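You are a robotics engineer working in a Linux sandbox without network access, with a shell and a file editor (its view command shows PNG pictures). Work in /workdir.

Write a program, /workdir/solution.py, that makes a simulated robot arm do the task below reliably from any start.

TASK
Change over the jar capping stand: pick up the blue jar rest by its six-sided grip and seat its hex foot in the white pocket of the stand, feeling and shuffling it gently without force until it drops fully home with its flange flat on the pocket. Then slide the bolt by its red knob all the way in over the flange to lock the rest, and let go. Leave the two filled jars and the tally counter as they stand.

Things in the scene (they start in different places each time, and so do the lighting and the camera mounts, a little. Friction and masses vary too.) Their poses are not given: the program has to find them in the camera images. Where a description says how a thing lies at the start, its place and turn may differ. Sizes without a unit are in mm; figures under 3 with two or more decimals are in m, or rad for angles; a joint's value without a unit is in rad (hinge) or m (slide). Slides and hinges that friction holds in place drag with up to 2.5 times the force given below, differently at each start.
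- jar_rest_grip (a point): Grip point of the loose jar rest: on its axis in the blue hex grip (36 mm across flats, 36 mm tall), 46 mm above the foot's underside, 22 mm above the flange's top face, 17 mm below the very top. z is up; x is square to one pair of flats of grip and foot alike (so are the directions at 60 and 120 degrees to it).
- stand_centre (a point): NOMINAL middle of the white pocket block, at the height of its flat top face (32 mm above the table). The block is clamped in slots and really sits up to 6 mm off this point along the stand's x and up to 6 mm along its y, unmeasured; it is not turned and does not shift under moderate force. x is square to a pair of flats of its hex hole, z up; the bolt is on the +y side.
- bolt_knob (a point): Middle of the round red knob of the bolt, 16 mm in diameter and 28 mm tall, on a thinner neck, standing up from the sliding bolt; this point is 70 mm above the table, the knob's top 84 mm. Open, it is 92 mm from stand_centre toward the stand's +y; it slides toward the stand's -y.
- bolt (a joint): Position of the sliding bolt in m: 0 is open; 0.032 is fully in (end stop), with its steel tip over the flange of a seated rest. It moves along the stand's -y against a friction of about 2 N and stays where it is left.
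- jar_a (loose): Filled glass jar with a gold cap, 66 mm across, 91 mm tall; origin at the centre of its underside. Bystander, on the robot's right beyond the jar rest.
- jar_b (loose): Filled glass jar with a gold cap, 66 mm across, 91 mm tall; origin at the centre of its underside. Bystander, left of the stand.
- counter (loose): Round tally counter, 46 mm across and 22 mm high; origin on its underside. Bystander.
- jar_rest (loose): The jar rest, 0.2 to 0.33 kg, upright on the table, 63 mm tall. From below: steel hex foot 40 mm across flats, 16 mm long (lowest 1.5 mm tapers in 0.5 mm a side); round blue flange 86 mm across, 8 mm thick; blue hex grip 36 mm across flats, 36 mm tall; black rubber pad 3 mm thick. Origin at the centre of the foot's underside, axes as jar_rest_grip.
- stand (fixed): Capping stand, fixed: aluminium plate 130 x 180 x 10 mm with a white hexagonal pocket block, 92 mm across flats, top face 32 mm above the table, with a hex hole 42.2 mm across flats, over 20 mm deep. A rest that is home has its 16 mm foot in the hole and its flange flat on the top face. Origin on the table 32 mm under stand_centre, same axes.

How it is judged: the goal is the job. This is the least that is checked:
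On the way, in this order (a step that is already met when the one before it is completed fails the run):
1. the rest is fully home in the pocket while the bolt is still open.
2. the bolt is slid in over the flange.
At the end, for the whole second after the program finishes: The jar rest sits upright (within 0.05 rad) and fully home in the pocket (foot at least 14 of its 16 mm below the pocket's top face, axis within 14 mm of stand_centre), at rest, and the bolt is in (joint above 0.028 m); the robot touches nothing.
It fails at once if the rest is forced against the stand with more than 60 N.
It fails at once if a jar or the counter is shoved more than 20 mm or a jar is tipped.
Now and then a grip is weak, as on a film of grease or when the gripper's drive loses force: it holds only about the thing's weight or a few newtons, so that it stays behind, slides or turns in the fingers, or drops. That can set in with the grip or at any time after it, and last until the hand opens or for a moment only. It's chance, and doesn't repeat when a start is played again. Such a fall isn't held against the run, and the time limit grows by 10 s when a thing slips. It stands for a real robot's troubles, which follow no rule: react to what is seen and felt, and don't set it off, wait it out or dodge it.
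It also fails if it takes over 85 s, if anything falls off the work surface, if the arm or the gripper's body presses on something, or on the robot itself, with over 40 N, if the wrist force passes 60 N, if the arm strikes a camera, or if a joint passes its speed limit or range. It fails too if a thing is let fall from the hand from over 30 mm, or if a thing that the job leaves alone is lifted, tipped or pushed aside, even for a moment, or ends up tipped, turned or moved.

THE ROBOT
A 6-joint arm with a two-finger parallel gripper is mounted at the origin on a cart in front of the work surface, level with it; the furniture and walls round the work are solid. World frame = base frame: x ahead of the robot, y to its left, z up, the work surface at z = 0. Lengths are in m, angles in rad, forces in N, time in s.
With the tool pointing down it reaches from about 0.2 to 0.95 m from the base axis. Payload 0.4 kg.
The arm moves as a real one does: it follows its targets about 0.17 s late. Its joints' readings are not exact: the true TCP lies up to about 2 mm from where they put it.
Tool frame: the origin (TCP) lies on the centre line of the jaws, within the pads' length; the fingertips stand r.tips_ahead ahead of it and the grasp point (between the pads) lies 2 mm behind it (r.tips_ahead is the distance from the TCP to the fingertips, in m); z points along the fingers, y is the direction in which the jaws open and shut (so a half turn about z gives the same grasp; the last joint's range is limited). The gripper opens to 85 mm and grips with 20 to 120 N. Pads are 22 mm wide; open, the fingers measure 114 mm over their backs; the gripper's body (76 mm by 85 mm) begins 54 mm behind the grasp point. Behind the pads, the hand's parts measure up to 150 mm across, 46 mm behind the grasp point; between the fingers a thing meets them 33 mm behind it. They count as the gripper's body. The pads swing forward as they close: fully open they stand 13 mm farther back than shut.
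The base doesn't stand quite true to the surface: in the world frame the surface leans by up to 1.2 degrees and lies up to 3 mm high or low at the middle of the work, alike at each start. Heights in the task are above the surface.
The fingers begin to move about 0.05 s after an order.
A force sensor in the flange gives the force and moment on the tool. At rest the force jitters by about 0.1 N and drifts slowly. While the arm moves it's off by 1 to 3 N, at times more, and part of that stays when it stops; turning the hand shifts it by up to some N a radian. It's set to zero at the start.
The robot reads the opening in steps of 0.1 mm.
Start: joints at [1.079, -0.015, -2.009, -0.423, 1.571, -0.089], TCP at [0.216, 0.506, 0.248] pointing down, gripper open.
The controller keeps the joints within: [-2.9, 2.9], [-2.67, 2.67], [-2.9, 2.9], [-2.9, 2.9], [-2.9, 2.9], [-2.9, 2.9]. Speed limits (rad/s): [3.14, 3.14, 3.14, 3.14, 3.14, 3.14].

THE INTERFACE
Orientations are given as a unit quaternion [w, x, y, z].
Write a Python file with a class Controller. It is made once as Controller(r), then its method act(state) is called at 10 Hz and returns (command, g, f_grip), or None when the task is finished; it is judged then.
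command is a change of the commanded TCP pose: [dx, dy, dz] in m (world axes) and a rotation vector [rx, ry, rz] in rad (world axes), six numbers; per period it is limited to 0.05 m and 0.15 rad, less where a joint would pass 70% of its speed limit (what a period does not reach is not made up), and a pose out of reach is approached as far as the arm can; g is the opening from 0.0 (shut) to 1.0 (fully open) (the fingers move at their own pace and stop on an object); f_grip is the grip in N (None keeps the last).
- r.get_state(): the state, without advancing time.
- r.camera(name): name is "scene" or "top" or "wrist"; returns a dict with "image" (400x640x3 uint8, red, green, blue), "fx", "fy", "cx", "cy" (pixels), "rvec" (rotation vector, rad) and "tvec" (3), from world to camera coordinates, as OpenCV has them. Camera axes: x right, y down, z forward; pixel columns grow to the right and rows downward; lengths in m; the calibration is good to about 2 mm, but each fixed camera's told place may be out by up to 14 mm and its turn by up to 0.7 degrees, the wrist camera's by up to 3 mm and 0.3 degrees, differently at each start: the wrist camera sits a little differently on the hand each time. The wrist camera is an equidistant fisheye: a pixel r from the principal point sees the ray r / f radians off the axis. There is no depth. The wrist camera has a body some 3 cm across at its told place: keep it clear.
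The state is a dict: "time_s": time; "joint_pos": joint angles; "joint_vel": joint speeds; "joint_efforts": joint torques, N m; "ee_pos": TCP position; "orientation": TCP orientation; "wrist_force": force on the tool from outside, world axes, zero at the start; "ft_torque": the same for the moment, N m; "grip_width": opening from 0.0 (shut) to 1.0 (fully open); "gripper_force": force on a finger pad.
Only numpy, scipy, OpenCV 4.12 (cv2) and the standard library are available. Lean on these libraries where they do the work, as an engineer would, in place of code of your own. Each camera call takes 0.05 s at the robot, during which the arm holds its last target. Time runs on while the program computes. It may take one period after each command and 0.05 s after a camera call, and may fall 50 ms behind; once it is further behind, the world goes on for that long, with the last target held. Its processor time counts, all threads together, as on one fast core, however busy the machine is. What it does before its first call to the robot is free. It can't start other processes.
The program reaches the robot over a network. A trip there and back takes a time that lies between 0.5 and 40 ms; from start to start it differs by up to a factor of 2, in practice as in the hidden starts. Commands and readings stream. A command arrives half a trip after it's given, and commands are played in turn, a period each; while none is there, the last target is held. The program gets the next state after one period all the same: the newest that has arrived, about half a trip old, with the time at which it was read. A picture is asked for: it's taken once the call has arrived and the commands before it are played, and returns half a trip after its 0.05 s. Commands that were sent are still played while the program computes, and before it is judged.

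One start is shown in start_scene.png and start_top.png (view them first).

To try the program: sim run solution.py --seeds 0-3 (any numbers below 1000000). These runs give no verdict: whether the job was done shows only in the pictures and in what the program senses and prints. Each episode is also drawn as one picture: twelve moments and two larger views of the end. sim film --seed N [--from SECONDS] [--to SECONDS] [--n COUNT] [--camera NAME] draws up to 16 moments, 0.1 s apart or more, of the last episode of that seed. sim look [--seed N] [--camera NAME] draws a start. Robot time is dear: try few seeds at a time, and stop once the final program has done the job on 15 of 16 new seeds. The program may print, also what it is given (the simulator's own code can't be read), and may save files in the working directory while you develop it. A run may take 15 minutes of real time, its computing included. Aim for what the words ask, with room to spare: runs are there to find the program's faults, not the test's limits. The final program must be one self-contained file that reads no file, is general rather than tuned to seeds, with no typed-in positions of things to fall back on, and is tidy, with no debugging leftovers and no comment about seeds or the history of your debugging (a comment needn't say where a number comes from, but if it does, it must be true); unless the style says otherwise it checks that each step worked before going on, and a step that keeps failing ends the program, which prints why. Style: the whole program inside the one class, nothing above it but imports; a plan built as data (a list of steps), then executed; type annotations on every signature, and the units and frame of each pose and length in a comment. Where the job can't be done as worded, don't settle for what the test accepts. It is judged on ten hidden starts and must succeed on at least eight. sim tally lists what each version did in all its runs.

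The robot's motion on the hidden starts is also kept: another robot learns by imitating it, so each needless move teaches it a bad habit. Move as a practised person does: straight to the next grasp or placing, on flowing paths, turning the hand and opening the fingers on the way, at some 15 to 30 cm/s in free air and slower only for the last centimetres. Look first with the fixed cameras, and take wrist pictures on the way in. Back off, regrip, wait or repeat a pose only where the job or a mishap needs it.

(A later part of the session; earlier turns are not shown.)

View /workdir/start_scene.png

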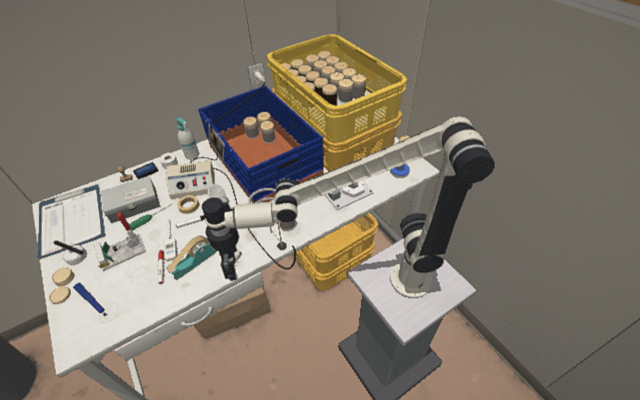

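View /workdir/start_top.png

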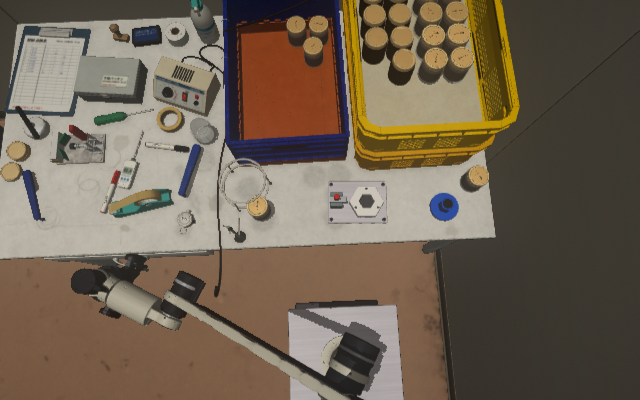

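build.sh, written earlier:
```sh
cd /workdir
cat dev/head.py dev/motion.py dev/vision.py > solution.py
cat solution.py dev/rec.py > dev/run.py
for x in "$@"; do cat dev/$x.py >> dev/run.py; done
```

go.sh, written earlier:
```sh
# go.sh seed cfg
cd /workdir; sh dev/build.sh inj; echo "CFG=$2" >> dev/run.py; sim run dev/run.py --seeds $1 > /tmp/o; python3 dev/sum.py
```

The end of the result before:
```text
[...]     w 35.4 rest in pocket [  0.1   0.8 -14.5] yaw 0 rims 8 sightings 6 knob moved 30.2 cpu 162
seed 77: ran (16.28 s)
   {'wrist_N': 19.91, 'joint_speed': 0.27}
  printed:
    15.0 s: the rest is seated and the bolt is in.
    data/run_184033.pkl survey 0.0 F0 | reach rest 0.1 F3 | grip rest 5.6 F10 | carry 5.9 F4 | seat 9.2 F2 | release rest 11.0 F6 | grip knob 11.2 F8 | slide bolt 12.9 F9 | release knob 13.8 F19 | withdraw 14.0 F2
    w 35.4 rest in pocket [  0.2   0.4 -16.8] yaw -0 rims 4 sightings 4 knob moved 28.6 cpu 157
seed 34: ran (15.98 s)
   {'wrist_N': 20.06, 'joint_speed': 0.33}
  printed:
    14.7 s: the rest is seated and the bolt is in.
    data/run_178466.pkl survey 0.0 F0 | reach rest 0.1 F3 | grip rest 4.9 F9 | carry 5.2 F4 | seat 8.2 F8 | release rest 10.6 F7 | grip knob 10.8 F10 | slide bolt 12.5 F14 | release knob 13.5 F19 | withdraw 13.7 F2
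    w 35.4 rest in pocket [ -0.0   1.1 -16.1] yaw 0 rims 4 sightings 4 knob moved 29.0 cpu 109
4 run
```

```bash
cd /workdir && cat solution.py && wc solution.py
```

```bash
cd /workdir && cat dev/ed.py dev/build.sh dev/rec.py dev/inj.py dev/go.sh dev/sum.py dev/show.py; ls data | tail -30; sim tally
```

```text
"""Seat the jar rest in the capping stand and lock it with the bolt."""
from __future__ import annotations

from collections import deque
from typing import Any, Callable, Iterator, NamedTuple

import cv2
import numpy as np
from scipy.ndimage import gaussian_filter1d
from scipy.optimize import least_squares
from scipy.spatial.transform import Rotation


class Controller:
    """Finds the parts in the pictures, then works through a list of checked steps.

    Lengths are in m, angles in rad, forces in N and times in s. Poses and vectors are in the
    world frame unless their comment names another frame.
    """

    # The jar rest, m, in its own frame: origin under the foot, z up, x square to a pair of flats.
    FOOT_LENGTH = 0.016
    FLANGE_TOP = 0.024
    FLANGE_RADIUS = 0.043
    FLANGE_OUTLINE = 0.0424  # the radius that its outline shows in pictures
    GRIP_TOP = 0.060
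    GRIP_WIDTH = 0.036
    PAD_TOP = 0.063
    PAD_RADIUS = 0.014

    # The stand and the jars, m; heights are above the table.
    POCKET_TOP = 0.032
    HOLE_WIDTH = 0.0422
    KNOB_TOP = 0.084
    KNOB_LENGTH = 0.028
    KNOB_RADIUS = 0.008
    KNOB_OPEN = 0.092  # from the pocket's nominal middle, along the stand's +y
    BOLT_TRAVEL = 0.032
    JAR_TOP = 0.091
    JAR_RADIUS = 0.033

    # The hand.
    PERIOD = 0.1
    FULL_OPENING = 0.085
    CLEAR_OPENING = 0.056  # passes round the rest's grip
    KNOB_OPENING = 0.040
    SQUEEZE = 22.0
    # The tool in a part's frame: pointing down, jaws along x, wrist camera on the +y side.
    HAND_ON_PART = Rotation.from_matrix([[0, 1, 0], [1, 0, 0], [0, 0, -1]])
    GRASP_HEIGHT = 0.046  # TCP above the underside of the rest's foot
    KNOB_LEAN = 0.25  # tilt toward the pocket, which keeps the wrist camera over the stand
    LAST_JOINT_LIMIT = 2.8

    # Motion and touch.
    FAST, CARRY, SLOW, CREEP = 0.29, 0.18, 0.04, 0.009  # m/s
    TURN_RATE = 1.3  # rad/s
    FLY_HEIGHT = 0.185  # TCP above the pocket on the way in, clear of the bench's clutter
    SMOOTHING = 4  # periods over which a path is averaged
    GIVE = 0.00002  # m per N per period by which the hand yields to a force
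    TOUCH = 3.5  # counts as contact
    PRESS = 5.0  # kept on the foot while shuffling
    END_STOP = 9.0  # more than the bolt's friction
    BUMP = 20.0  # stops any move
    SPIRAL = 0.00026  # m of radius per rad of the shuffle

    # The pictures.
    SEARCH_MIDDLE = np.array([0.42, 0.0, 0.0])  # the table ahead of the robot, m
    SEARCH_HALF = (0.21, 0.66)  # m along x and y
    EDGE_BLEED = 0.5  # pixels by which a bright surround eats into a darker part

    MAX_FAILURES = 4  # of any one step
    UP = np.array([0.0, 0.0, 1.0])

    class Mishap(Exception):
        """A step did not work out; the message says why."""

    class Pose(NamedTuple):
        """A frame given in its parent frame."""

        position: np.ndarray  # m
        rotation: Rotation

        def place(self, points: np.ndarray) -> np.ndarray:
            """Points of this frame (m), in the parent frame."""
            return self.rotation.apply(points) + self.position

        def chain(self, child: Controller.Pose) -> Controller.Pose:
            """A pose given in this frame, in the parent frame."""
            return type(self)(self.place(child.position), self.rotation * child.rotation)

        def inverse(self) -> Controller.Pose:
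            back = self.rotation.inv()
            return type(self)(-back.apply(self.position), back)

        def moved(self, shift: np.ndarray) -> Controller.Pose:
            """The same frame shifted by a vector of the parent frame (m)."""
            return type(self)(self.position + shift, self.rotation)

        def axis(self, index: int) -> np.ndarray:
            return self.rotation.as_matrix()[:, index]

    class View(NamedTuple):
        """One picture and the camera that took it."""

        image: np.ndarray  # red, green, blue, as floats
        camera: Controller.Pose  # world frame
        earlier: Controller.Pose  # the camera 0.01 s before, which tells the motion blur
        focal: np.ndarray  # pixels
        centre: np.ndarray  # pixels
        fisheye: bool

        def project(self, points: np.ndarray) -> np.ndarray:
            """Pixels at which world points (m) are seen."""
            ray = (points - self.camera.position) @ self.camera.rotation.as_matrix()
            off_axis = np.hypot(ray[..., :1], ray[..., 1:2]) + 1e-12
            if self.fisheye:
                scale = np.arctan2(off_axis, ray[..., 2:]) / off_axis
            else:
                scale = 1.0 / ray[..., 2:]
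            return ray[..., :2] * scale * self.focal + self.centre

        def seen_from(self, camera: Controller.Pose) -> Controller.View:
            """The same picture from a camera at rest at the given pose."""
            return self._replace(camera=camera, earlier=camera)

        def colours(self, pixels: np.ndarray) -> np.ndarray:
            """Colours at a 2-D array of pixels; black outside the picture."""
            return cv2.remap(self.image, pixels.astype(np.float32), None, cv2.INTER_LINEAR)

        def plan(self, middle: np.ndarray, half: tuple[float, float],
                 cell: float) -> tuple[np.ndarray, np.ndarray]:
            """The picture laid on the level plane through `middle`, and each cell's world point.

            `half` is the extent either way along world x and y and `cell` the step, in m.
            """
            xs, ys = (np.arange(-extent, extent + cell / 2, cell) for extent in half)
            grid = np.stack(np.meshgrid(xs, ys, [0.0], indexing="ij"), -1)[:, :, 0] + middle
            return self.colours(self.project(grid)), grid

    class Edges(NamedTuple):
        """Points of a part's outline, matched to edges in one picture."""

        view: Controller.View
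        points: np.ndarray  # m, in the part's frame
        pixels: np.ndarray  # where each point's edge was found
        normals: np.ndarray  # unit vectors across the edges, in the picture
        smear: np.ndarray  # pixels along them at which each point lay 0.01 s before

        def misfit(self, pose: Controller.Pose) -> np.ndarray:
            """Pixels by which each point misses its edge if the part is at `pose`."""
            miss = self.view.project(pose.place(self.points)) - self.pixels
            return np.sum(miss * self.normals, axis=1)

        def fitting(self, pose: Controller.Pose) -> int:
            """How many points lie within a pixel of their edge if the part is at `pose`."""
            return int(np.sum(np.abs(self.misfit(pose)) < 1.0))

    class Waypoint(NamedTuple):
        pose: Controller.Pose  # of the TCP, world frame
        speed: float  # m/s on the way there

    class Step(NamedTuple):
        """One entry of the plan. Its action raises Mishap if its check fails."""

        name: str
        action: Callable[[], Iterator[None]]
        recovery: Callable[[], Iterator[None]]  # run after a mishap,
        resume: str  # and then the plan goes on from this step
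        until_seated: bool = False  # skipped once the rest is seen to be home

    def __init__(self, r: Any) -> None:
        cv2.setNumThreads(1)
        self.robot = r
        self.plan = [
            self.Step("survey", self.survey, self.pause, "survey"),
            self.Step("reach rest", self.reach_rest, self.find_rest, "reach rest", True),
            self.Step("grip rest", self.grip_rest, self.find_rest, "reach rest", True),
            self.Step("carry", self.carry, self.put_down, "reach rest", True),
            self.Step("seat", self.seat, self.put_down, "reach rest", True),
            self.Step("release rest", self.release_rest, self.find_rest, "reach rest", True),
            self.Step("grip knob", self.grip_knob, self.find_knob, "grip knob"),
            self.Step("slide bolt", self.slide_bolt, self.find_knob, "grip knob"),
            self.Step("release knob", self.release_knob, self.find_knob, "grip knob"),
            self.Step("withdraw", self.withdraw, self.pause, "withdraw"),
        ]
        self.script = self.execute()

        self.state: dict[str, Any] = {}
        self.hand: Controller.Pose  # TCP as measured
        self.drift: Controller.Pose  # TCP 0.01 s before, tool frame
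        self.sent: Controller.Pose  # TCP as commanded so far
        self.anchored = False  # whether `sent` has been matched to the arm at a standstill
        self.target: Controller.Pose  # TCP to command in this period
        self.trail: deque[Controller.Pose] = deque(maxlen=self.SMOOTHING)  # latest path poses
        self.opening = self.FULL_OPENING
        self.forces: deque[np.ndarray] = deque(maxlen=4)  # latest wrist forces
        self.tare = np.zeros(3)  # their reading with nothing touched

        self.mount: Controller.Pose  # wrist camera, tool frame
        self.last_view: Controller.View
        self.next_look = 0.0  # s
        self.pocket: Controller.Pose  # middle of the hole's mouth, with the stand's axes
        self.rims: list[Controller.Edges] = []  # the hole's rim in the pictures so far
        self.rest: Controller.Pose  # the rest where it last stood or hung
        self.sightings = 0  # wrist pictures of the rest since it last moved
        self.votes = np.zeros(60)  # of those pictures, on the turn of its flats
        self.grasp: Controller.Pose  # TCP pose for gripping it
        self.gripped: Controller.Pose  # the rest as first gripped, tool frame
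        self.held: Controller.Pose  # the rest as now held, tool frame
        self.unseen = 0  # pictures in a row that did not show it there
        self.jaw_offset = 0.0  # the jaws' middle as the wrist camera has it, m along tool y
        self.seated = False
        self.jars = np.zeros((0, 3))  # middles of their caps
        self.knob = np.zeros(3)  # middle of its top
        self.knob_start: np.ndarray | None = None  # the same when first seen

    def act(self, state: dict[str, Any]) -> tuple[np.ndarray, float, float] | None:
        self.read(state)
        try:
            next(self.script)
        except StopIteration:
            return None
        turn = (self.target.rotation * self.sent.rotation.inv()).as_rotvec()
        command = np.concatenate([self.target.position - self.sent.position, turn])
        self.sent = self.target
        return command, self.opening / self.FULL_OPENING, self.SQUEEZE

    def execute(self) -> Iterator[None]:
        """Run the plan, one period for each yield."""
        names = [step.name for step in self.plan]
        failures = dict.fromkeys(names, 0)
        index, recovering = 0, False
        while index < len(self.plan):
            step = self.plan[index]
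            try:
                if recovering:
                    yield from step.recovery()
                elif not (step.until_seated and self.seated):
                    yield from step.action()
            except self.Mishap as mishap:
                print(f"{self.state['time_s']:.1f} s, {step.name}: {mishap}")
                failures[step.name] += 1
                if failures[step.name] > self.MAX_FAILURES:
                    print(f"Giving up: '{step.name}' keeps failing.")
                    return
                recovering = True
            else:
                index, recovering = names.index(step.resume) if recovering else index + 1, False
        print(f"{self.state['time_s']:.1f} s: the rest is seated and the bolt is in.")

    # ------------------------------------------------------------------ steps

    def survey(self) -> Iterator[None]:
        """Find the parts roughly with the top camera."""
        top = self.make_view(self.robot.camera("top"), False)
        area = (self.SEARCH_MIDDLE, self.SEARCH_HALF)
        rest, pocket = self.spot_rest(top, *area), self.spot_stand(top, *area)
        self.jars = self.spot_jars(top, *area)
        if rest is None or pocket is None:
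            raise self.Mishap(f"the top camera shows no {'rest' if rest is None else 'stand'}")
        self.rest, self.pocket = rest, pocket
        yaw = min(pocket.rotation.as_rotvec()[2], 0.15)  # more could outrun the last joint
        self.grasp = self.Pose(rest.position + self.GRASP_HEIGHT * self.UP,
                               self.turn(yaw) * self.HAND_ON_PART)
        yield
        self.last_view = self.make_view(self.robot.camera("wrist"), True)
        self.mount = self.hand.inverse().chain(self.last_view.camera)

    def reach_rest(self) -> Iterator[None]:
        """Fly in over the stand and down round the rest's grip, measuring both on the way."""
        first_pass = not self.rims
        lined_up = self.lined_up() and not first_pass

        def route() -> list[Controller.Waypoint]:
            if lined_up:
                return [self.Waypoint(self.grasp, 0.07)]
            back = -self.grasp.axis(2)
            points = [self.Waypoint(self.grasp.moved(0.075 * back), 0.8 * self.FAST)]
            if first_pass:
                over_stand = self.Pose(self.pocket.position + self.FLY_HEIGHT * self.UP,
                                       self.pocket.rotation * self.HAND_ON_PART)
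                points.insert(0, self.Waypoint(over_stand, self.FAST))
            if self.sightings >= 2:
                points += [self.Waypoint(self.grasp.moved(0.025 * back), 0.12),
                           self.Waypoint(self.grasp, 0.08)]
            return points

        def watch() -> None:
            if self.sightings:
                self.opening = self.CLEAR_OPENING
            if self.state["time_s"] < self.next_look or lined_up:
                return
            height = self.hand.position[2] - self.grasp.position[2]
            if len(self.rims) < 3 and self.in_sight(self.pocket.position, 40, 235):
                self.measure_pocket(self.look(), returning=False)
            elif height > 0.04 and self.in_sight(self.rest.place(0.04 * self.UP), 60, 300):
                self.measure_rest(self.look(), 0.09)

        yield from self.travel(route, watch)
        if self.sightings < 2:
            raise self.Mishap("the wrist camera has not made out the rest")
        yield from self.arrive()

    def grip_rest(self) -> Iterator[None]:
        yield from self.close_jaws()
        if abs(self.width() - self.GRIP_WIDTH) > 0.0025:
            raise self.Mishap(f"the jaws stopped at {1000 * self.width():.1f} mm, not on the flats")
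        if self.state["gripper_force"] < 0.4 * self.SQUEEZE:
            raise self.Mishap("the jaws do not squeeze")
        held = self.see_held(self.look(), self.hand.inverse().chain(self.rest))
        if held is None:
            raise self.Mishap("the rest is not to be seen between the jaws")
        self.held, self.gripped, self.unseen = held, held, 0
        self.jaw_offset = self.held.place(self.GRASP_HEIGHT * self.UP)[1]

    def carry(self) -> Iterator[None]:
        """Lift the rest, take it low over the table and bring its foot just above the hole."""
        start, lifted_from = self.hand.chain(self.held), self.hand.position
< truncated lines 319-846 >
... a plan's field over a ring round each cell; radii and cell size in m."""
        reach = int(outer / cell)
        radius = np.hypot(*np.mgrid[-reach:reach + 1, -reach:reach + 1]) * cell
        kernel = ((radius >= inner) & (radius <= outer)).astype(np.float32)
        return cv2.filter2D(field.astype(np.float32), -1, kernel / kernel.sum())

    @staticmethod
    def best_cell(score: np.ndarray, grid: np.ndarray) -> tuple[float, np.ndarray]:
        """The highest score of a plan and its world point (m)."""
        index = np.unravel_index(np.argmax(score), score.shape)
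        return float(score[index]), grid[index].copy()

    @staticmethod
    def turn(yaw: float) -> Rotation:
        return Rotation.from_rotvec([0.0, 0.0, yaw])

    @staticmethod
    def spokes(angles: np.ndarray) -> tuple[np.ndarray, np.ndarray]:
        """Level unit vectors at the angles, and those a quarter turn anticlockwise of them."""
        cos, sin, zero = np.cos(angles), np.sin(angles), np.zeros_like(angles)
        return np.stack([cos, sin, zero], -1), np.stack([-sin, cos, zero], -1)

    @classmethod
    def hexagon(cls, width: float, count: int) -> tuple[np.ndarray, np.ndarray]:
        """`count` points (m, part frame) on each side of a hexagon, and their tangents."""
        outward, tangents = cls.spokes(np.repeat(np.arange(6) * np.pi / 3, count))
        along = np.tile(np.linspace(-0.22, 0.22, count), 6)[:, None]
        return width * (outward / 2 + along * tangents), tangents

    @classmethod
    def cylinder(cls, view: View, pose: Pose, radius: float, low: float, high: float,
                 count: int) -> tuple[np.ndarray, np.ndarray]:
        """Points (m, part frame) on the outline that a cylinder shows, and their tangents."""
        outward, tangents = cls.spokes(np.arange(count) * 2 * np.pi / count)
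        facing = outward @ pose.inverse().place(view.camera.position) > radius
        return radius * outward + np.where(facing, low, high)[:, None] * cls.UP, tangents

    @staticmethod
    def crossings(view: View, pose: Pose, points: np.ndarray,
                  tangents: np.ndarray) -> tuple[np.ndarray, np.ndarray]:
        """Pixels of an outline's points (m, part frame) and its outward normals there."""
        pixels = view.project(pose.place(points))
        along = view.project(pose.place(points + 0.001 * tangents)) - pixels
        normals = np.stack([-along[:, 1], along[:, 0]], -1)
        return pixels, normals / np.linalg.norm(normals, axis=1, keepdims=True)

    @classmethod
    def trace(cls, view: View, pose: Pose, outline: tuple[np.ndarray, np.ndarray], reach: float,
              mix: tuple[float, float, float],
              fits: Callable[[np.ndarray, np.ndarray], np.ndarray]) -> Edges:
        """Search `reach` pixels across an outline for the steepest outward rise of a colour mix.

        `fits` tells from the colours inside and outside an edge whether it can be the right one.
        """
        pixels, normals = cls.crossings(view, pose, *outline)
        offsets = np.arange(-reach - 2.5, reach + 2.6, 0.5)  # pixels
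        colours = view.colours(pixels[:, None] + offsets[:, None] * normals[:, None])
        level = colours @ np.array(mix)
        rise = level[:, 6:-4] - level[:, 4:-6]
        allowed = fits(colours[:, 1:-9], colours[:, 9:-1])
        rows = np.arange(len(rise))
        best = np.argmax((rise * allowed)[:, 1:-1], axis=1) + 1
        before, peak, after = (rise[rows, best + k] for k in (-1, 0, 1))
        found = allowed[rows, best] & (peak > 4) & (peak >= np.maximum(before, after))
        shift = offsets[best + 5] + 0.25 * (after - before) / (2 * peak - before - after + 1e-6)
        then = view.seen_from(view.earlier).project(pose.place(outline[0]))
        smear = np.sum((then - pixels) * normals, axis=1)
        pixels = pixels + (shift[:, None] + cls.EDGE_BLEED) * normals
        return cls.Edges(view, outline[0][found], pixels[found], normals[found], smear[found])

    @classmethod
    def align(cls, pose: Pose, edges: list[Edges], slack: tuple[float, ...],
              scatter: float, both_ways: bool = False) -> tuple[Pose, list[Edges]]:
        """The pose that best fits the edges, and the edges with their motion blur taken out.

        `slack` is how far the pose may plausibly change along (m) and about (rad) the world
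        axes, 0 for not at all; edges off by much over `scatter` pixels count little. Blur eats
        into dark parts and drags edges back along the motion. Both amounts are fitted too, the
        drag only if the pictures were taken moving `both_ways`, as it looks like a shift otherwise.
        """
        free = np.flatnonzero(slack)

        def changed(amounts: np.ndarray) -> tuple[Controller.Pose, list[Controller.Edges]]:
            change = np.zeros(6)
            change[free] = amounts[:-2] * np.array(slack)[free]
            drag, eaten = amounts[-2] * both_ways, amounts[-1]
            blurs = (drag * part.smear - eaten * np.abs(part.smear) for part in edges)
            return (cls.Pose(pose.position + change[:3],
                             Rotation.from_rotvec(change[3:]) * pose.rotation),
                    [part._replace(pixels=part.pixels - blur[:, None] * part.normals)
                     for part, blur in zip(edges, blurs)])

        def misfit(amounts: np.ndarray) -> np.ndarray:
            trial, sharp = changed(amounts)
            return np.concatenate([0.5 * amounts] + [part.misfit(trial) for part in sharp])

        return changed(least_squares(misfit, np.zeros(len(free) + 2), loss="cauchy",
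                                     f_scale=scatter, ftol=1e-3, max_nfev=8).x)

    # ------------------------------------------------------------------ finding the parts

    @classmethod
    def spot_rest(cls, view: View, near: np.ndarray, half: tuple[float, float]) -> Pose | None:
        """Rough pose of the rest from its blue disc, within `half` (m) of the foot point `near`."""
        cell = 0.003
        colours, grid = view.plan(near + cls.FLANGE_TOP * cls.UP, half, cell)
        blue = cls.is_blue(colours)
        disc = cls.ring_mean(blue, 0.020, 0.043, cell) - cls.ring_mean(blue, 0.047, 0.058, cell)
        score, middle = cls.best_cell(disc, grid)
        return cls.Pose(middle - cls.FLANGE_TOP * cls.UP, cls.turn(0.0)) if score > 0.4 else None

    @classmethod
    def spot_stand(cls, view: View, table: np.ndarray, half: tuple[float, float]) -> Pose | None:
        """Rough pose of the pocket: a dark hole in an even white ring, with a red knob beside it."""
        cell = 0.003
        colours, grid = view.plan(table + (cls.KNOB_TOP - 0.004) * cls.UP, half, cell)
        red = cls.is_red(colours)
        spots = cls.ring_mean(red, 0, 0.007, cell) - 4 * cls.ring_mean(red, 0.015, 0.024, cell)
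        count, labels = cv2.connectedComponents((spots > 0.4).astype(np.uint8))
        knobs = [(spots[labels == k].max(), grid[labels == k].mean(0)) for k in range(1, count)]

        colours, grid = view.plan(table + cls.POCKET_TOP * cls.UP, half, cell)
        light = np.log(colours.mean(-1) + 10)
        rim = cls.ring_mean(light, 0.026, 0.044, cell)
        uneven = np.sqrt(np.abs(cls.ring_mean(light ** 2, 0.026, 0.044, cell) - rim ** 2))
        holes = rim - uneven - cls.ring_mean(light, 0, 0.018, cell)

        best, pocket = 0.7, None
        for redness, knob in knobs:
            spacing = np.linalg.norm((grid - knob)[..., :2], axis=-1)
            score, hole = cls.best_cell(holes * (np.abs(spacing - cls.KNOB_OPEN) < 0.012), grid)
            if score + redness > best:
                best, side = score + redness, knob - hole
                pocket = cls.Pose(hole, cls.turn(np.arctan2(-side[0], side[1])))
        return pocket

    @classmethod
    def spot_jars(cls, view: View, table: np.ndarray, half: tuple[float, float]) -> np.ndarray:
        """World points (m) of the gold caps: even discs, more yellow than what is round them."""
        cell = 0.003
        colours, grid = view.plan(table + cls.JAR_TOP * cls.UP, half, cell)
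        yellow = np.log(colours[..., 1] + 10) - np.log(colours[..., 2] + 10)
        plain = np.median(yellow[colours.mean(-1) > np.percentile(colours.mean(-1), 70)])
        gold = (yellow > plain + 0.18) & (yellow < plain + 0.9)
        caps = cls.ring_mean(gold, 0, 0.030, cell) - cls.ring_mean(gold, 0.037, 0.047, cell)
        return grid[(caps == cv2.dilate(caps, np.ones((21, 21)))) & (caps > 0.45)]

    @classmethod
    def fit_rest(cls, view: View, guess: Pose) -> Pose | None:
        """Place and tilt of the rest from its flange and its black pad; its turn is kept."""
        def flange_edge(inside: np.ndarray, outside: np.ndarray) -> np.ndarray:
            return cls.is_blue(inside) & ~cls.is_blue(outside)

        def pad_edge(inside: np.ndarray, outside: np.ndarray) -> np.ndarray:
            return ~cls.is_blue(inside) & (inside[..., 2] < 0.8 * outside[..., 2])

        pose, reach = guess, 9.0
        for _ in range(5):
            flange = cls.cylinder(view, pose, cls.FLANGE_OUTLINE, cls.FOOT_LENGTH, cls.FLANGE_TOP, 72)
            pad = cls.cylinder(view, pose, cls.PAD_RADIUS, cls.GRIP_TOP, cls.PAD_TOP, 36)
            edges = [cls.trace(view, pose, flange, reach, (1, 0, 0), flange_edge),
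                     cls.trace(view, pose, pad, reach, (0, 0, 1), pad_edge)]
            if len(edges[0].points) < 15:
                return None
            pose, edges = cls.align(pose, edges, (0.02, 0.02, 0.02, 0.2, 0.2, 0), reach / 5)
            good = edges[0].fitting(pose) >= 26 and edges[1].fitting(pose) >= 18
            if good and reach < 9.0:
                return pose
            reach = 3.5 if good else 9.0
        return None

    @classmethod
    def fit_first(cls, view: View, guesses: list[Pose]) -> Pose | None:
        """The rest's pose from the first guess that leads to a good fit."""
        return next(filter(None, (cls.fit_rest(view, guess) for guess in guesses)), None)

    @classmethod
    def flat_votes(cls, view: View, rest: Pose) -> np.ndarray:
        """Votes of the grip's edges on its turn about the rest's axis, one bin per degree of 60."""
        view = view.seen_from(rest.inverse().chain(view.camera))  # now in the rest's frame
        toward = view.camera.position[:2] / np.linalg.norm(view.camera.position[:2])
        votes = np.zeros(60)
        for height in (cls.FLANGE_TOP, cls.GRIP_TOP):
            colours, grid = view.plan(height * cls.UP, (0.025, 0.025), 0.0005)
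            light = cv2.GaussianBlur(np.log(colours.sum(-1) + 30), (0, 0), 1.2)
            slope = np.stack([cv2.Scharr(light, -1, 0, 1), cv2.Scharr(light, -1, 1, 0)], -1)
            strength = np.linalg.norm(slope, axis=-1) + 1e-9
            spot = grid[..., :2]
            normal = slope * (np.sign(np.sum(slope * spot, -1)) / strength)[..., None]
            distance = np.sum(normal * spot, -1)
            on_flat = np.exp(-((distance - cls.GRIP_WIDTH / 2) / 0.0011) ** 2)
            on_flat *= np.sum(spot ** 2, -1) - distance ** 2 < (0.25 * cls.GRIP_WIDTH) ** 2
            facing = normal @ toward
            shows = (facing > 0.35) | ((facing < -0.35) & (height == cls.GRIP_TOP))
            weight = on_flat * shows * strength ** 2 / (strength ** 2 + 0.5 ** 2)
            degrees = np.rint(np.degrees(np.arctan2(normal[..., 1], normal[..., 0]))).astype(int)
            votes += np.bincount(degrees.ravel() % 60, weight.ravel(), 60)
        return gaussian_filter1d(votes, 3.0, mode="wrap")

    @staticmethod
    def voted_yaw(votes: np.ndarray) -> float:
        """The turn (rad), within 30 degrees either way, that has most votes."""
        return float(np.radians((np.argmax(votes) + 30) % 60 - 30))

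    @classmethod
    def spot_hole(cls, view: View, guess: Pose, search: float) -> Pose:
        """The pose within `search` (m) and 0.15 rad of `guess` where the hole's rim shows best."""
        cell, reach = 0.001, 26  # m, cells
        colours, grid = view.plan(guess.position, (search + reach * cell,) * 2, cell)
        light = np.log(colours.mean(-1) + 10)
        slopes = np.stack([cv2.Sobel(light, -1, 0, 1), cv2.Sobel(light, -1, 1, 0)], -1)
        slopes /= np.linalg.norm(slopes, axis=-1, keepdims=True) + 0.3
        points, tangents = cls.hexagon(cls.HOLE_WIDTH, 18)
        trials = []
        for yaw in np.linspace(-0.15, 0.15, 5):
            rotation = cls.turn(yaw) * guess.rotation
            rows, columns = np.rint(rotation.apply(points)[:, :2].T / cell).astype(int) + reach
            rim = np.zeros((2 * reach + 1, 2 * reach + 1, 2), np.float32)
            rim[rows, columns] = rotation.apply(np.cross(tangents, cls.UP))[:, :2]
            score, middle = cls.best_cell(cv2.matchTemplate(slopes, rim, cv2.TM_CCORR),
                                          grid[reach:-reach, reach:-reach])
            trials.append((score, cls.Pose(middle, rotation)))
        return max(trials, key=lambda trial: trial[0])[1]

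    @classmethod
    def trace_hole(cls, view: View, guess: Pose, search: float) -> Edges | None:
        """The hole's rim in one picture, if most of it can be made out."""
        def rim_edge(inside: np.ndarray, outside: np.ndarray) -> np.ndarray:
            return ~cls.is_blue(inside) & (outside.sum(-1) > 1.04 * inside.sum(-1))

        pose = cls.spot_hole(view, guess, search)
        for reach, scatter in ((4.0, 1.5), (3.0, 0.6)):
            edges = cls.trace(view, pose, cls.hexagon(cls.HOLE_WIDTH, 10), reach,
                              (1 / 3, 1 / 3, 1 / 3), rim_edge)
            pose, sharp = cls.align(pose, [edges], (0.01, 0.01, 0.005, 0, 0, 0.1), scatter)
        return edges if sharp[0].fitting(pose) >= 40 else None

    @classmethod
    def fit_knob(cls, view: View, near: np.ndarray) -> np.ndarray | None:
        """World point (m) of the middle of the knob's top, sought at the height of `near`."""
        def knob_edge(inside: np.ndarray, outside: np.ndarray) -> np.ndarray:
            return cls.is_red(inside) & ~cls.is_red(outside)

        cell = 0.001
        colours, grid = view.plan(near, (0.045, 0.045), cell)
        redness = (colours[..., 0] - colours[..., 1]) * cls.is_red(colours)
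        middle = cls.best_cell(cls.ring_mean(redness, 0, cls.KNOB_RADIUS, cell), grid)[1]
        pose = cls.Pose(middle, cls.turn(0.0))
        for reach in (10.0, 3.5):
            outline = cls.cylinder(view, pose, cls.KNOB_RADIUS, -cls.KNOB_LENGTH, 0.0, 36)
            edges = cls.trace(view, pose, outline, reach, (-1, 0.5, 0.5), knob_edge)
            pose, sharp = cls.align(pose, [edges], (0.01, 0.01, 0.004, 0, 0, 0), reach / 5)
        if sharp[0].fitting(pose) < 14:
            return None
        ray = pose.position - view.camera.position  # its direction is surer than its length
        return view.camera.position + ray * (near - view.camera.position)[2] / ray[2]
 1101  6286 57289 solution.py
```

```text
import re
def method(path,name,new):
    s=open(path).read()
    m=re.search(r'^(    @\w+\n)?    def %s\(.*?(?=^\n    (def |@|# ---|class )|\Z)'%name,s,re.S|re.M)
    assert m,name
    open(path,'w').write(s[:m.start()]+new.strip('\n')+'\n'+('\n' if m.end()==len(s) else '')+s[m.end():])
def sub(path,a,b):
    s=open(path).read(); assert s.count(a)==1,(a,s.count(a)); open(path,'w').write(s.replace(a,b))
M='dev/motion.py';H='dev/head.py';V='dev/vision.py'
cd /workdir
cat dev/head.py dev/motion.py dev/vision.py > solution.py
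cat solution.py dev/rec.py > dev/run.py
for x in "$@"; do cat dev/$x.py >> dev/run.py; done


import pickle, time
Base = Controller
def P(p): return None if p is None else np.r_[p.position, p.rotation.as_rotvec()]
class Rec:
    def __init__(s, r): s.r=r; s.pics=[]; s.tips_ahead=r.tips_ahead; s.now=0
    def get_state(s): return s.r.get_state()
    def camera(s, n):
        c=s.r.camera(n); s.pics.append((n,s.now,s.step,c)); return c
class Controller(Base):
    def __init__(s, r):
        s.rec=Rec(r); Base.__init__(s, s.rec); s.log=[]; s.rec.step=''
        def wrap(n,f):
            def g():
                s.rec.step=n; yield from f()
            return g
        s.plan=[st._replace(action=wrap(st.name,st.action),recovery=wrap('R:'+st.name,st.recovery)) for st in s.plan]
    def act(s, state):
        s.rec.now=state['time_s']; t=time.process_time()
        try: out=Base.act(s,state)
        except Exception:
            import traceback; traceback.print_exc(); out=None
        s.log.append(dict(st=state,step=s.rec.step,cpu=time.process_time()-t,tare=s.tare.copy(),knob=s.knob.copy(),seated=s.seated,nr=len(s.rims),ns=s.sightings,
            **{k:P(getattr(s,k,None)) for k in ('target','pocket','rest','held','grasp','mount')}))
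        if out is None or state['time_s']>80:
            name='data/run_%d.pkl'%(1e5*abs(np.ravel(s.rec.pics[0][3]['tvec']).sum()))
            pickle.dump((s.log,s.rec.pics),open(name,'wb')); print(name); return None
        return out
B2=Controller
class Controller(B2):
    used=set();left=0
    def seat(s):
        if 'off' in CFG and 'off' not in s.used:
            s.used.add('off'); s.pocket=s.pocket.moved(np.array(CFG['off']))
        yield from B2.seat(s)
    def act(s,st):
        out=B2.act(s,st)
        if out is None: return out
        c,g,f=out;step=s.rec.step
        if 'stay' in CFG and 'stay' not in s.used:
            if step=='carry' or step=='R:carry':
                if g>0: s.used.add('stay')
                else: g=.0372/.085
        if 'knob' in CFG and 'knob' not in s.used:
            if step=='slide bolt' and s.knob_start[1]-st['ee_pos'][1]>.01: g=.018/.085 if s.knob_start[1]-st['ee_pos'][1]<.03 else 0
            if step.startswith('R:sl') or step.startswith('R:release k'): s.used.add('knob')
        if 'drop' in CFG and 'drop' not in s.used and step=='carry' and np.linalg.norm(st['ee_pos'][:2]-s.pocket.position[:2])<CFG['drop']:
            s.used.add('drop');s.left=CFG.get('n',3);print('drop',st['time_s'])
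        if s.left>0: s.left-=1;g=max(g,CFG.get('w',.039)/.085)
        return c,g,f
# go.sh seed cfg
cd /workdir; sh dev/build.sh inj; echo "CFG=$2" >> dev/run.py; sim run dev/run.py --seeds $1 > /tmp/o; python3 dev/sum.py
from u import *
import sys,re
np.set_printoptions(precision=1,suppress=True,linewidth=250,floatmode='fixed')
def PP(x): return x[:3],R.from_rotvec(x[3:])
for line in open('/tmp/o'):
    if 'drawn' in line: continue
    m=re.search(r'data/run.*pkl',line)
    if not m: print(line.rstrip().replace('peaks (forces smoothed over 0.04 s; joint_speed as a share of its limit):','')); continue
    log,pics=pickle.load(open(m[0],'rb'));steps=[]
    for l in log:
        if not steps or steps[-1][0]!=l['step']: steps.append([l['step'],l['st']['time_s'],0])
        steps[-1][2]=max(steps[-1][2],np.linalg.norm(l['st']['wrist_force']-l['tare']))
    print('   ',m[0],' | '.join('%s %.1f F%.0f'%tuple(s) for s in steps))
    se=[l for l in log if l['step']=='seat'];g=[l for l in log if l['step']=='grip knob']
    if se and g:
        l=se[-1];pk,pr=PP(l['pocket']);r=pr.inv().apply(g[0]['rest'][:3]-pk)*1e3
        print('    w %.1f'%(l['st']['grip_width']*85),'rest in pocket',r,'yaw %.0f'%np.degrees(g[0]['rest'][5]-l['pocket'][5]),'rims',l['nr'],'sightings',max(x['ns'] for x in log),'knob moved %.1f'%(np.linalg.norm(g[0]['knob']-log[-1]['knob'])*1e3),'cpu',int(max(x['cpu'] for x in log[3:])*1e3))
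from u import *
import sys
np.set_printoptions(precision=1,suppress=True,linewidth=250,floatmode='fixed')
log,pics=pickle.load(open(sys.argv[1],'rb'));a=float(sys.argv[2]) if len(sys.argv)>2 else 0;b=float(sys.argv[3]) if len(sys.argv)>3 else 99
pt={p[1] for p in pics};last={}
for l in log:
    s=l['st'];ex=''
    for k in ('pocket','rest','held'):
        if l[k] is not None and (k not in last or not np.array_equal(l[k],last[k])):
            last[k]=l[k];r=R.from_rotvec(l[k][3:])
            if k=='held': r=r*R.from_matrix([[0,1,0],[1,0,0],[0,0,-1]])
            ex+=f' {k}{l[k][:3]*1e3}{np.degrees(r.as_rotvec())}'
    if not np.array_equal(l['knob'],last.get('knob')): last['knob']=l['knob'];ex+=f" knob{l['knob']*1e3}"
    if a<=s['time_s']<=b: print('%5.2f %-9s%s %3d'%(s['time_s'],l['step'][:9],'*' if s['time_s'] in pt else ' ',l['cpu']*1e3),s['ee_pos']*1e3,(l['target'][:3]-s['ee_pos'])*1e3,'F',s['wrist_force'],'M',s['ft_torque'][:2]*100,'w%.1f g%.0f'%(s['grip_width']*85,s['gripper_force']),ex)
looks
p0_1799215961190.pkl
p0_1799215962936.pkl
p1_138.pkl
run_177662.pkl
run_177791.pkl
run_178021.pkl
run_178310.pkl
run_178361.pkl
run_178466.pkl
run_180114.pkl
run_180126.pkl
run_180529.pkl
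run_180548.pkl
run_184033.pkl
run_184100.pkl
run_185223.pkl
run_186034.pkl
tops.pkl
version 1, dev/p0.py: 2 runs, on seeds 0-1; peak wrist force 0 N, highest fall 0 mm, largest shift of a thing to be left alone 0 mm
version 2, dev/p1.py: 2 runs, on seeds 0-1; peak wrist force 2 N, highest fall 0 mm, largest shift of a thing to be left alone 0 mm
version 3, dev/run.py: 1 runs, on seeds 1; peak wrist force 13 N, highest fall 0 mm, largest shift of a thing to be left alone 0 mm
version 4, dev/run.py: 1 runs, on seeds 1; peak wrist force 49 N, highest fall 0 mm, largest shift of a thing to be left alone 0 mm
version 5, dev/run.py: 1 runs, on seeds 8; peak wrist force 44 N, highest fall 0 mm, largest shift of a thing to be left alone 0 mm
version 6, dev/run.py: 1 runs, on seeds 20; peak wrist force 20 N, highest fall 0 mm, largest shift of a thing to be left alone 0 mm
version 7, dev/run.py: 4 runs, on seeds 23-26; peak wrist force 29 N, highest fall 0 mm, largest shift of a thing to be left alone 0 mm
version 8, dev/run.py: 1 runs, on seeds 29; peak wrist force 14 N, highest fall 0 mm, largest shift of a thing to be left alone 0 mm
version 9, dev/run.py: 1 runs, on seeds 30; peak wrist force 25 N, highest fall 31 mm, largest shift of a thing to be left alone 0 mm
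version 10, dev/run.py: 1 runs, on seeds 32; peak wrist force 22 N, highest fall 18 mm, largest shift of a thing to be left alone 0 mm
version 11, dev/run.py: 4 runs, on seeds 11,34,56,77; peak wrist force 20 N, highest fall 0 mm, largest shift of a thing to be left alone 0 mm
The program as it stands hasn't run.
```

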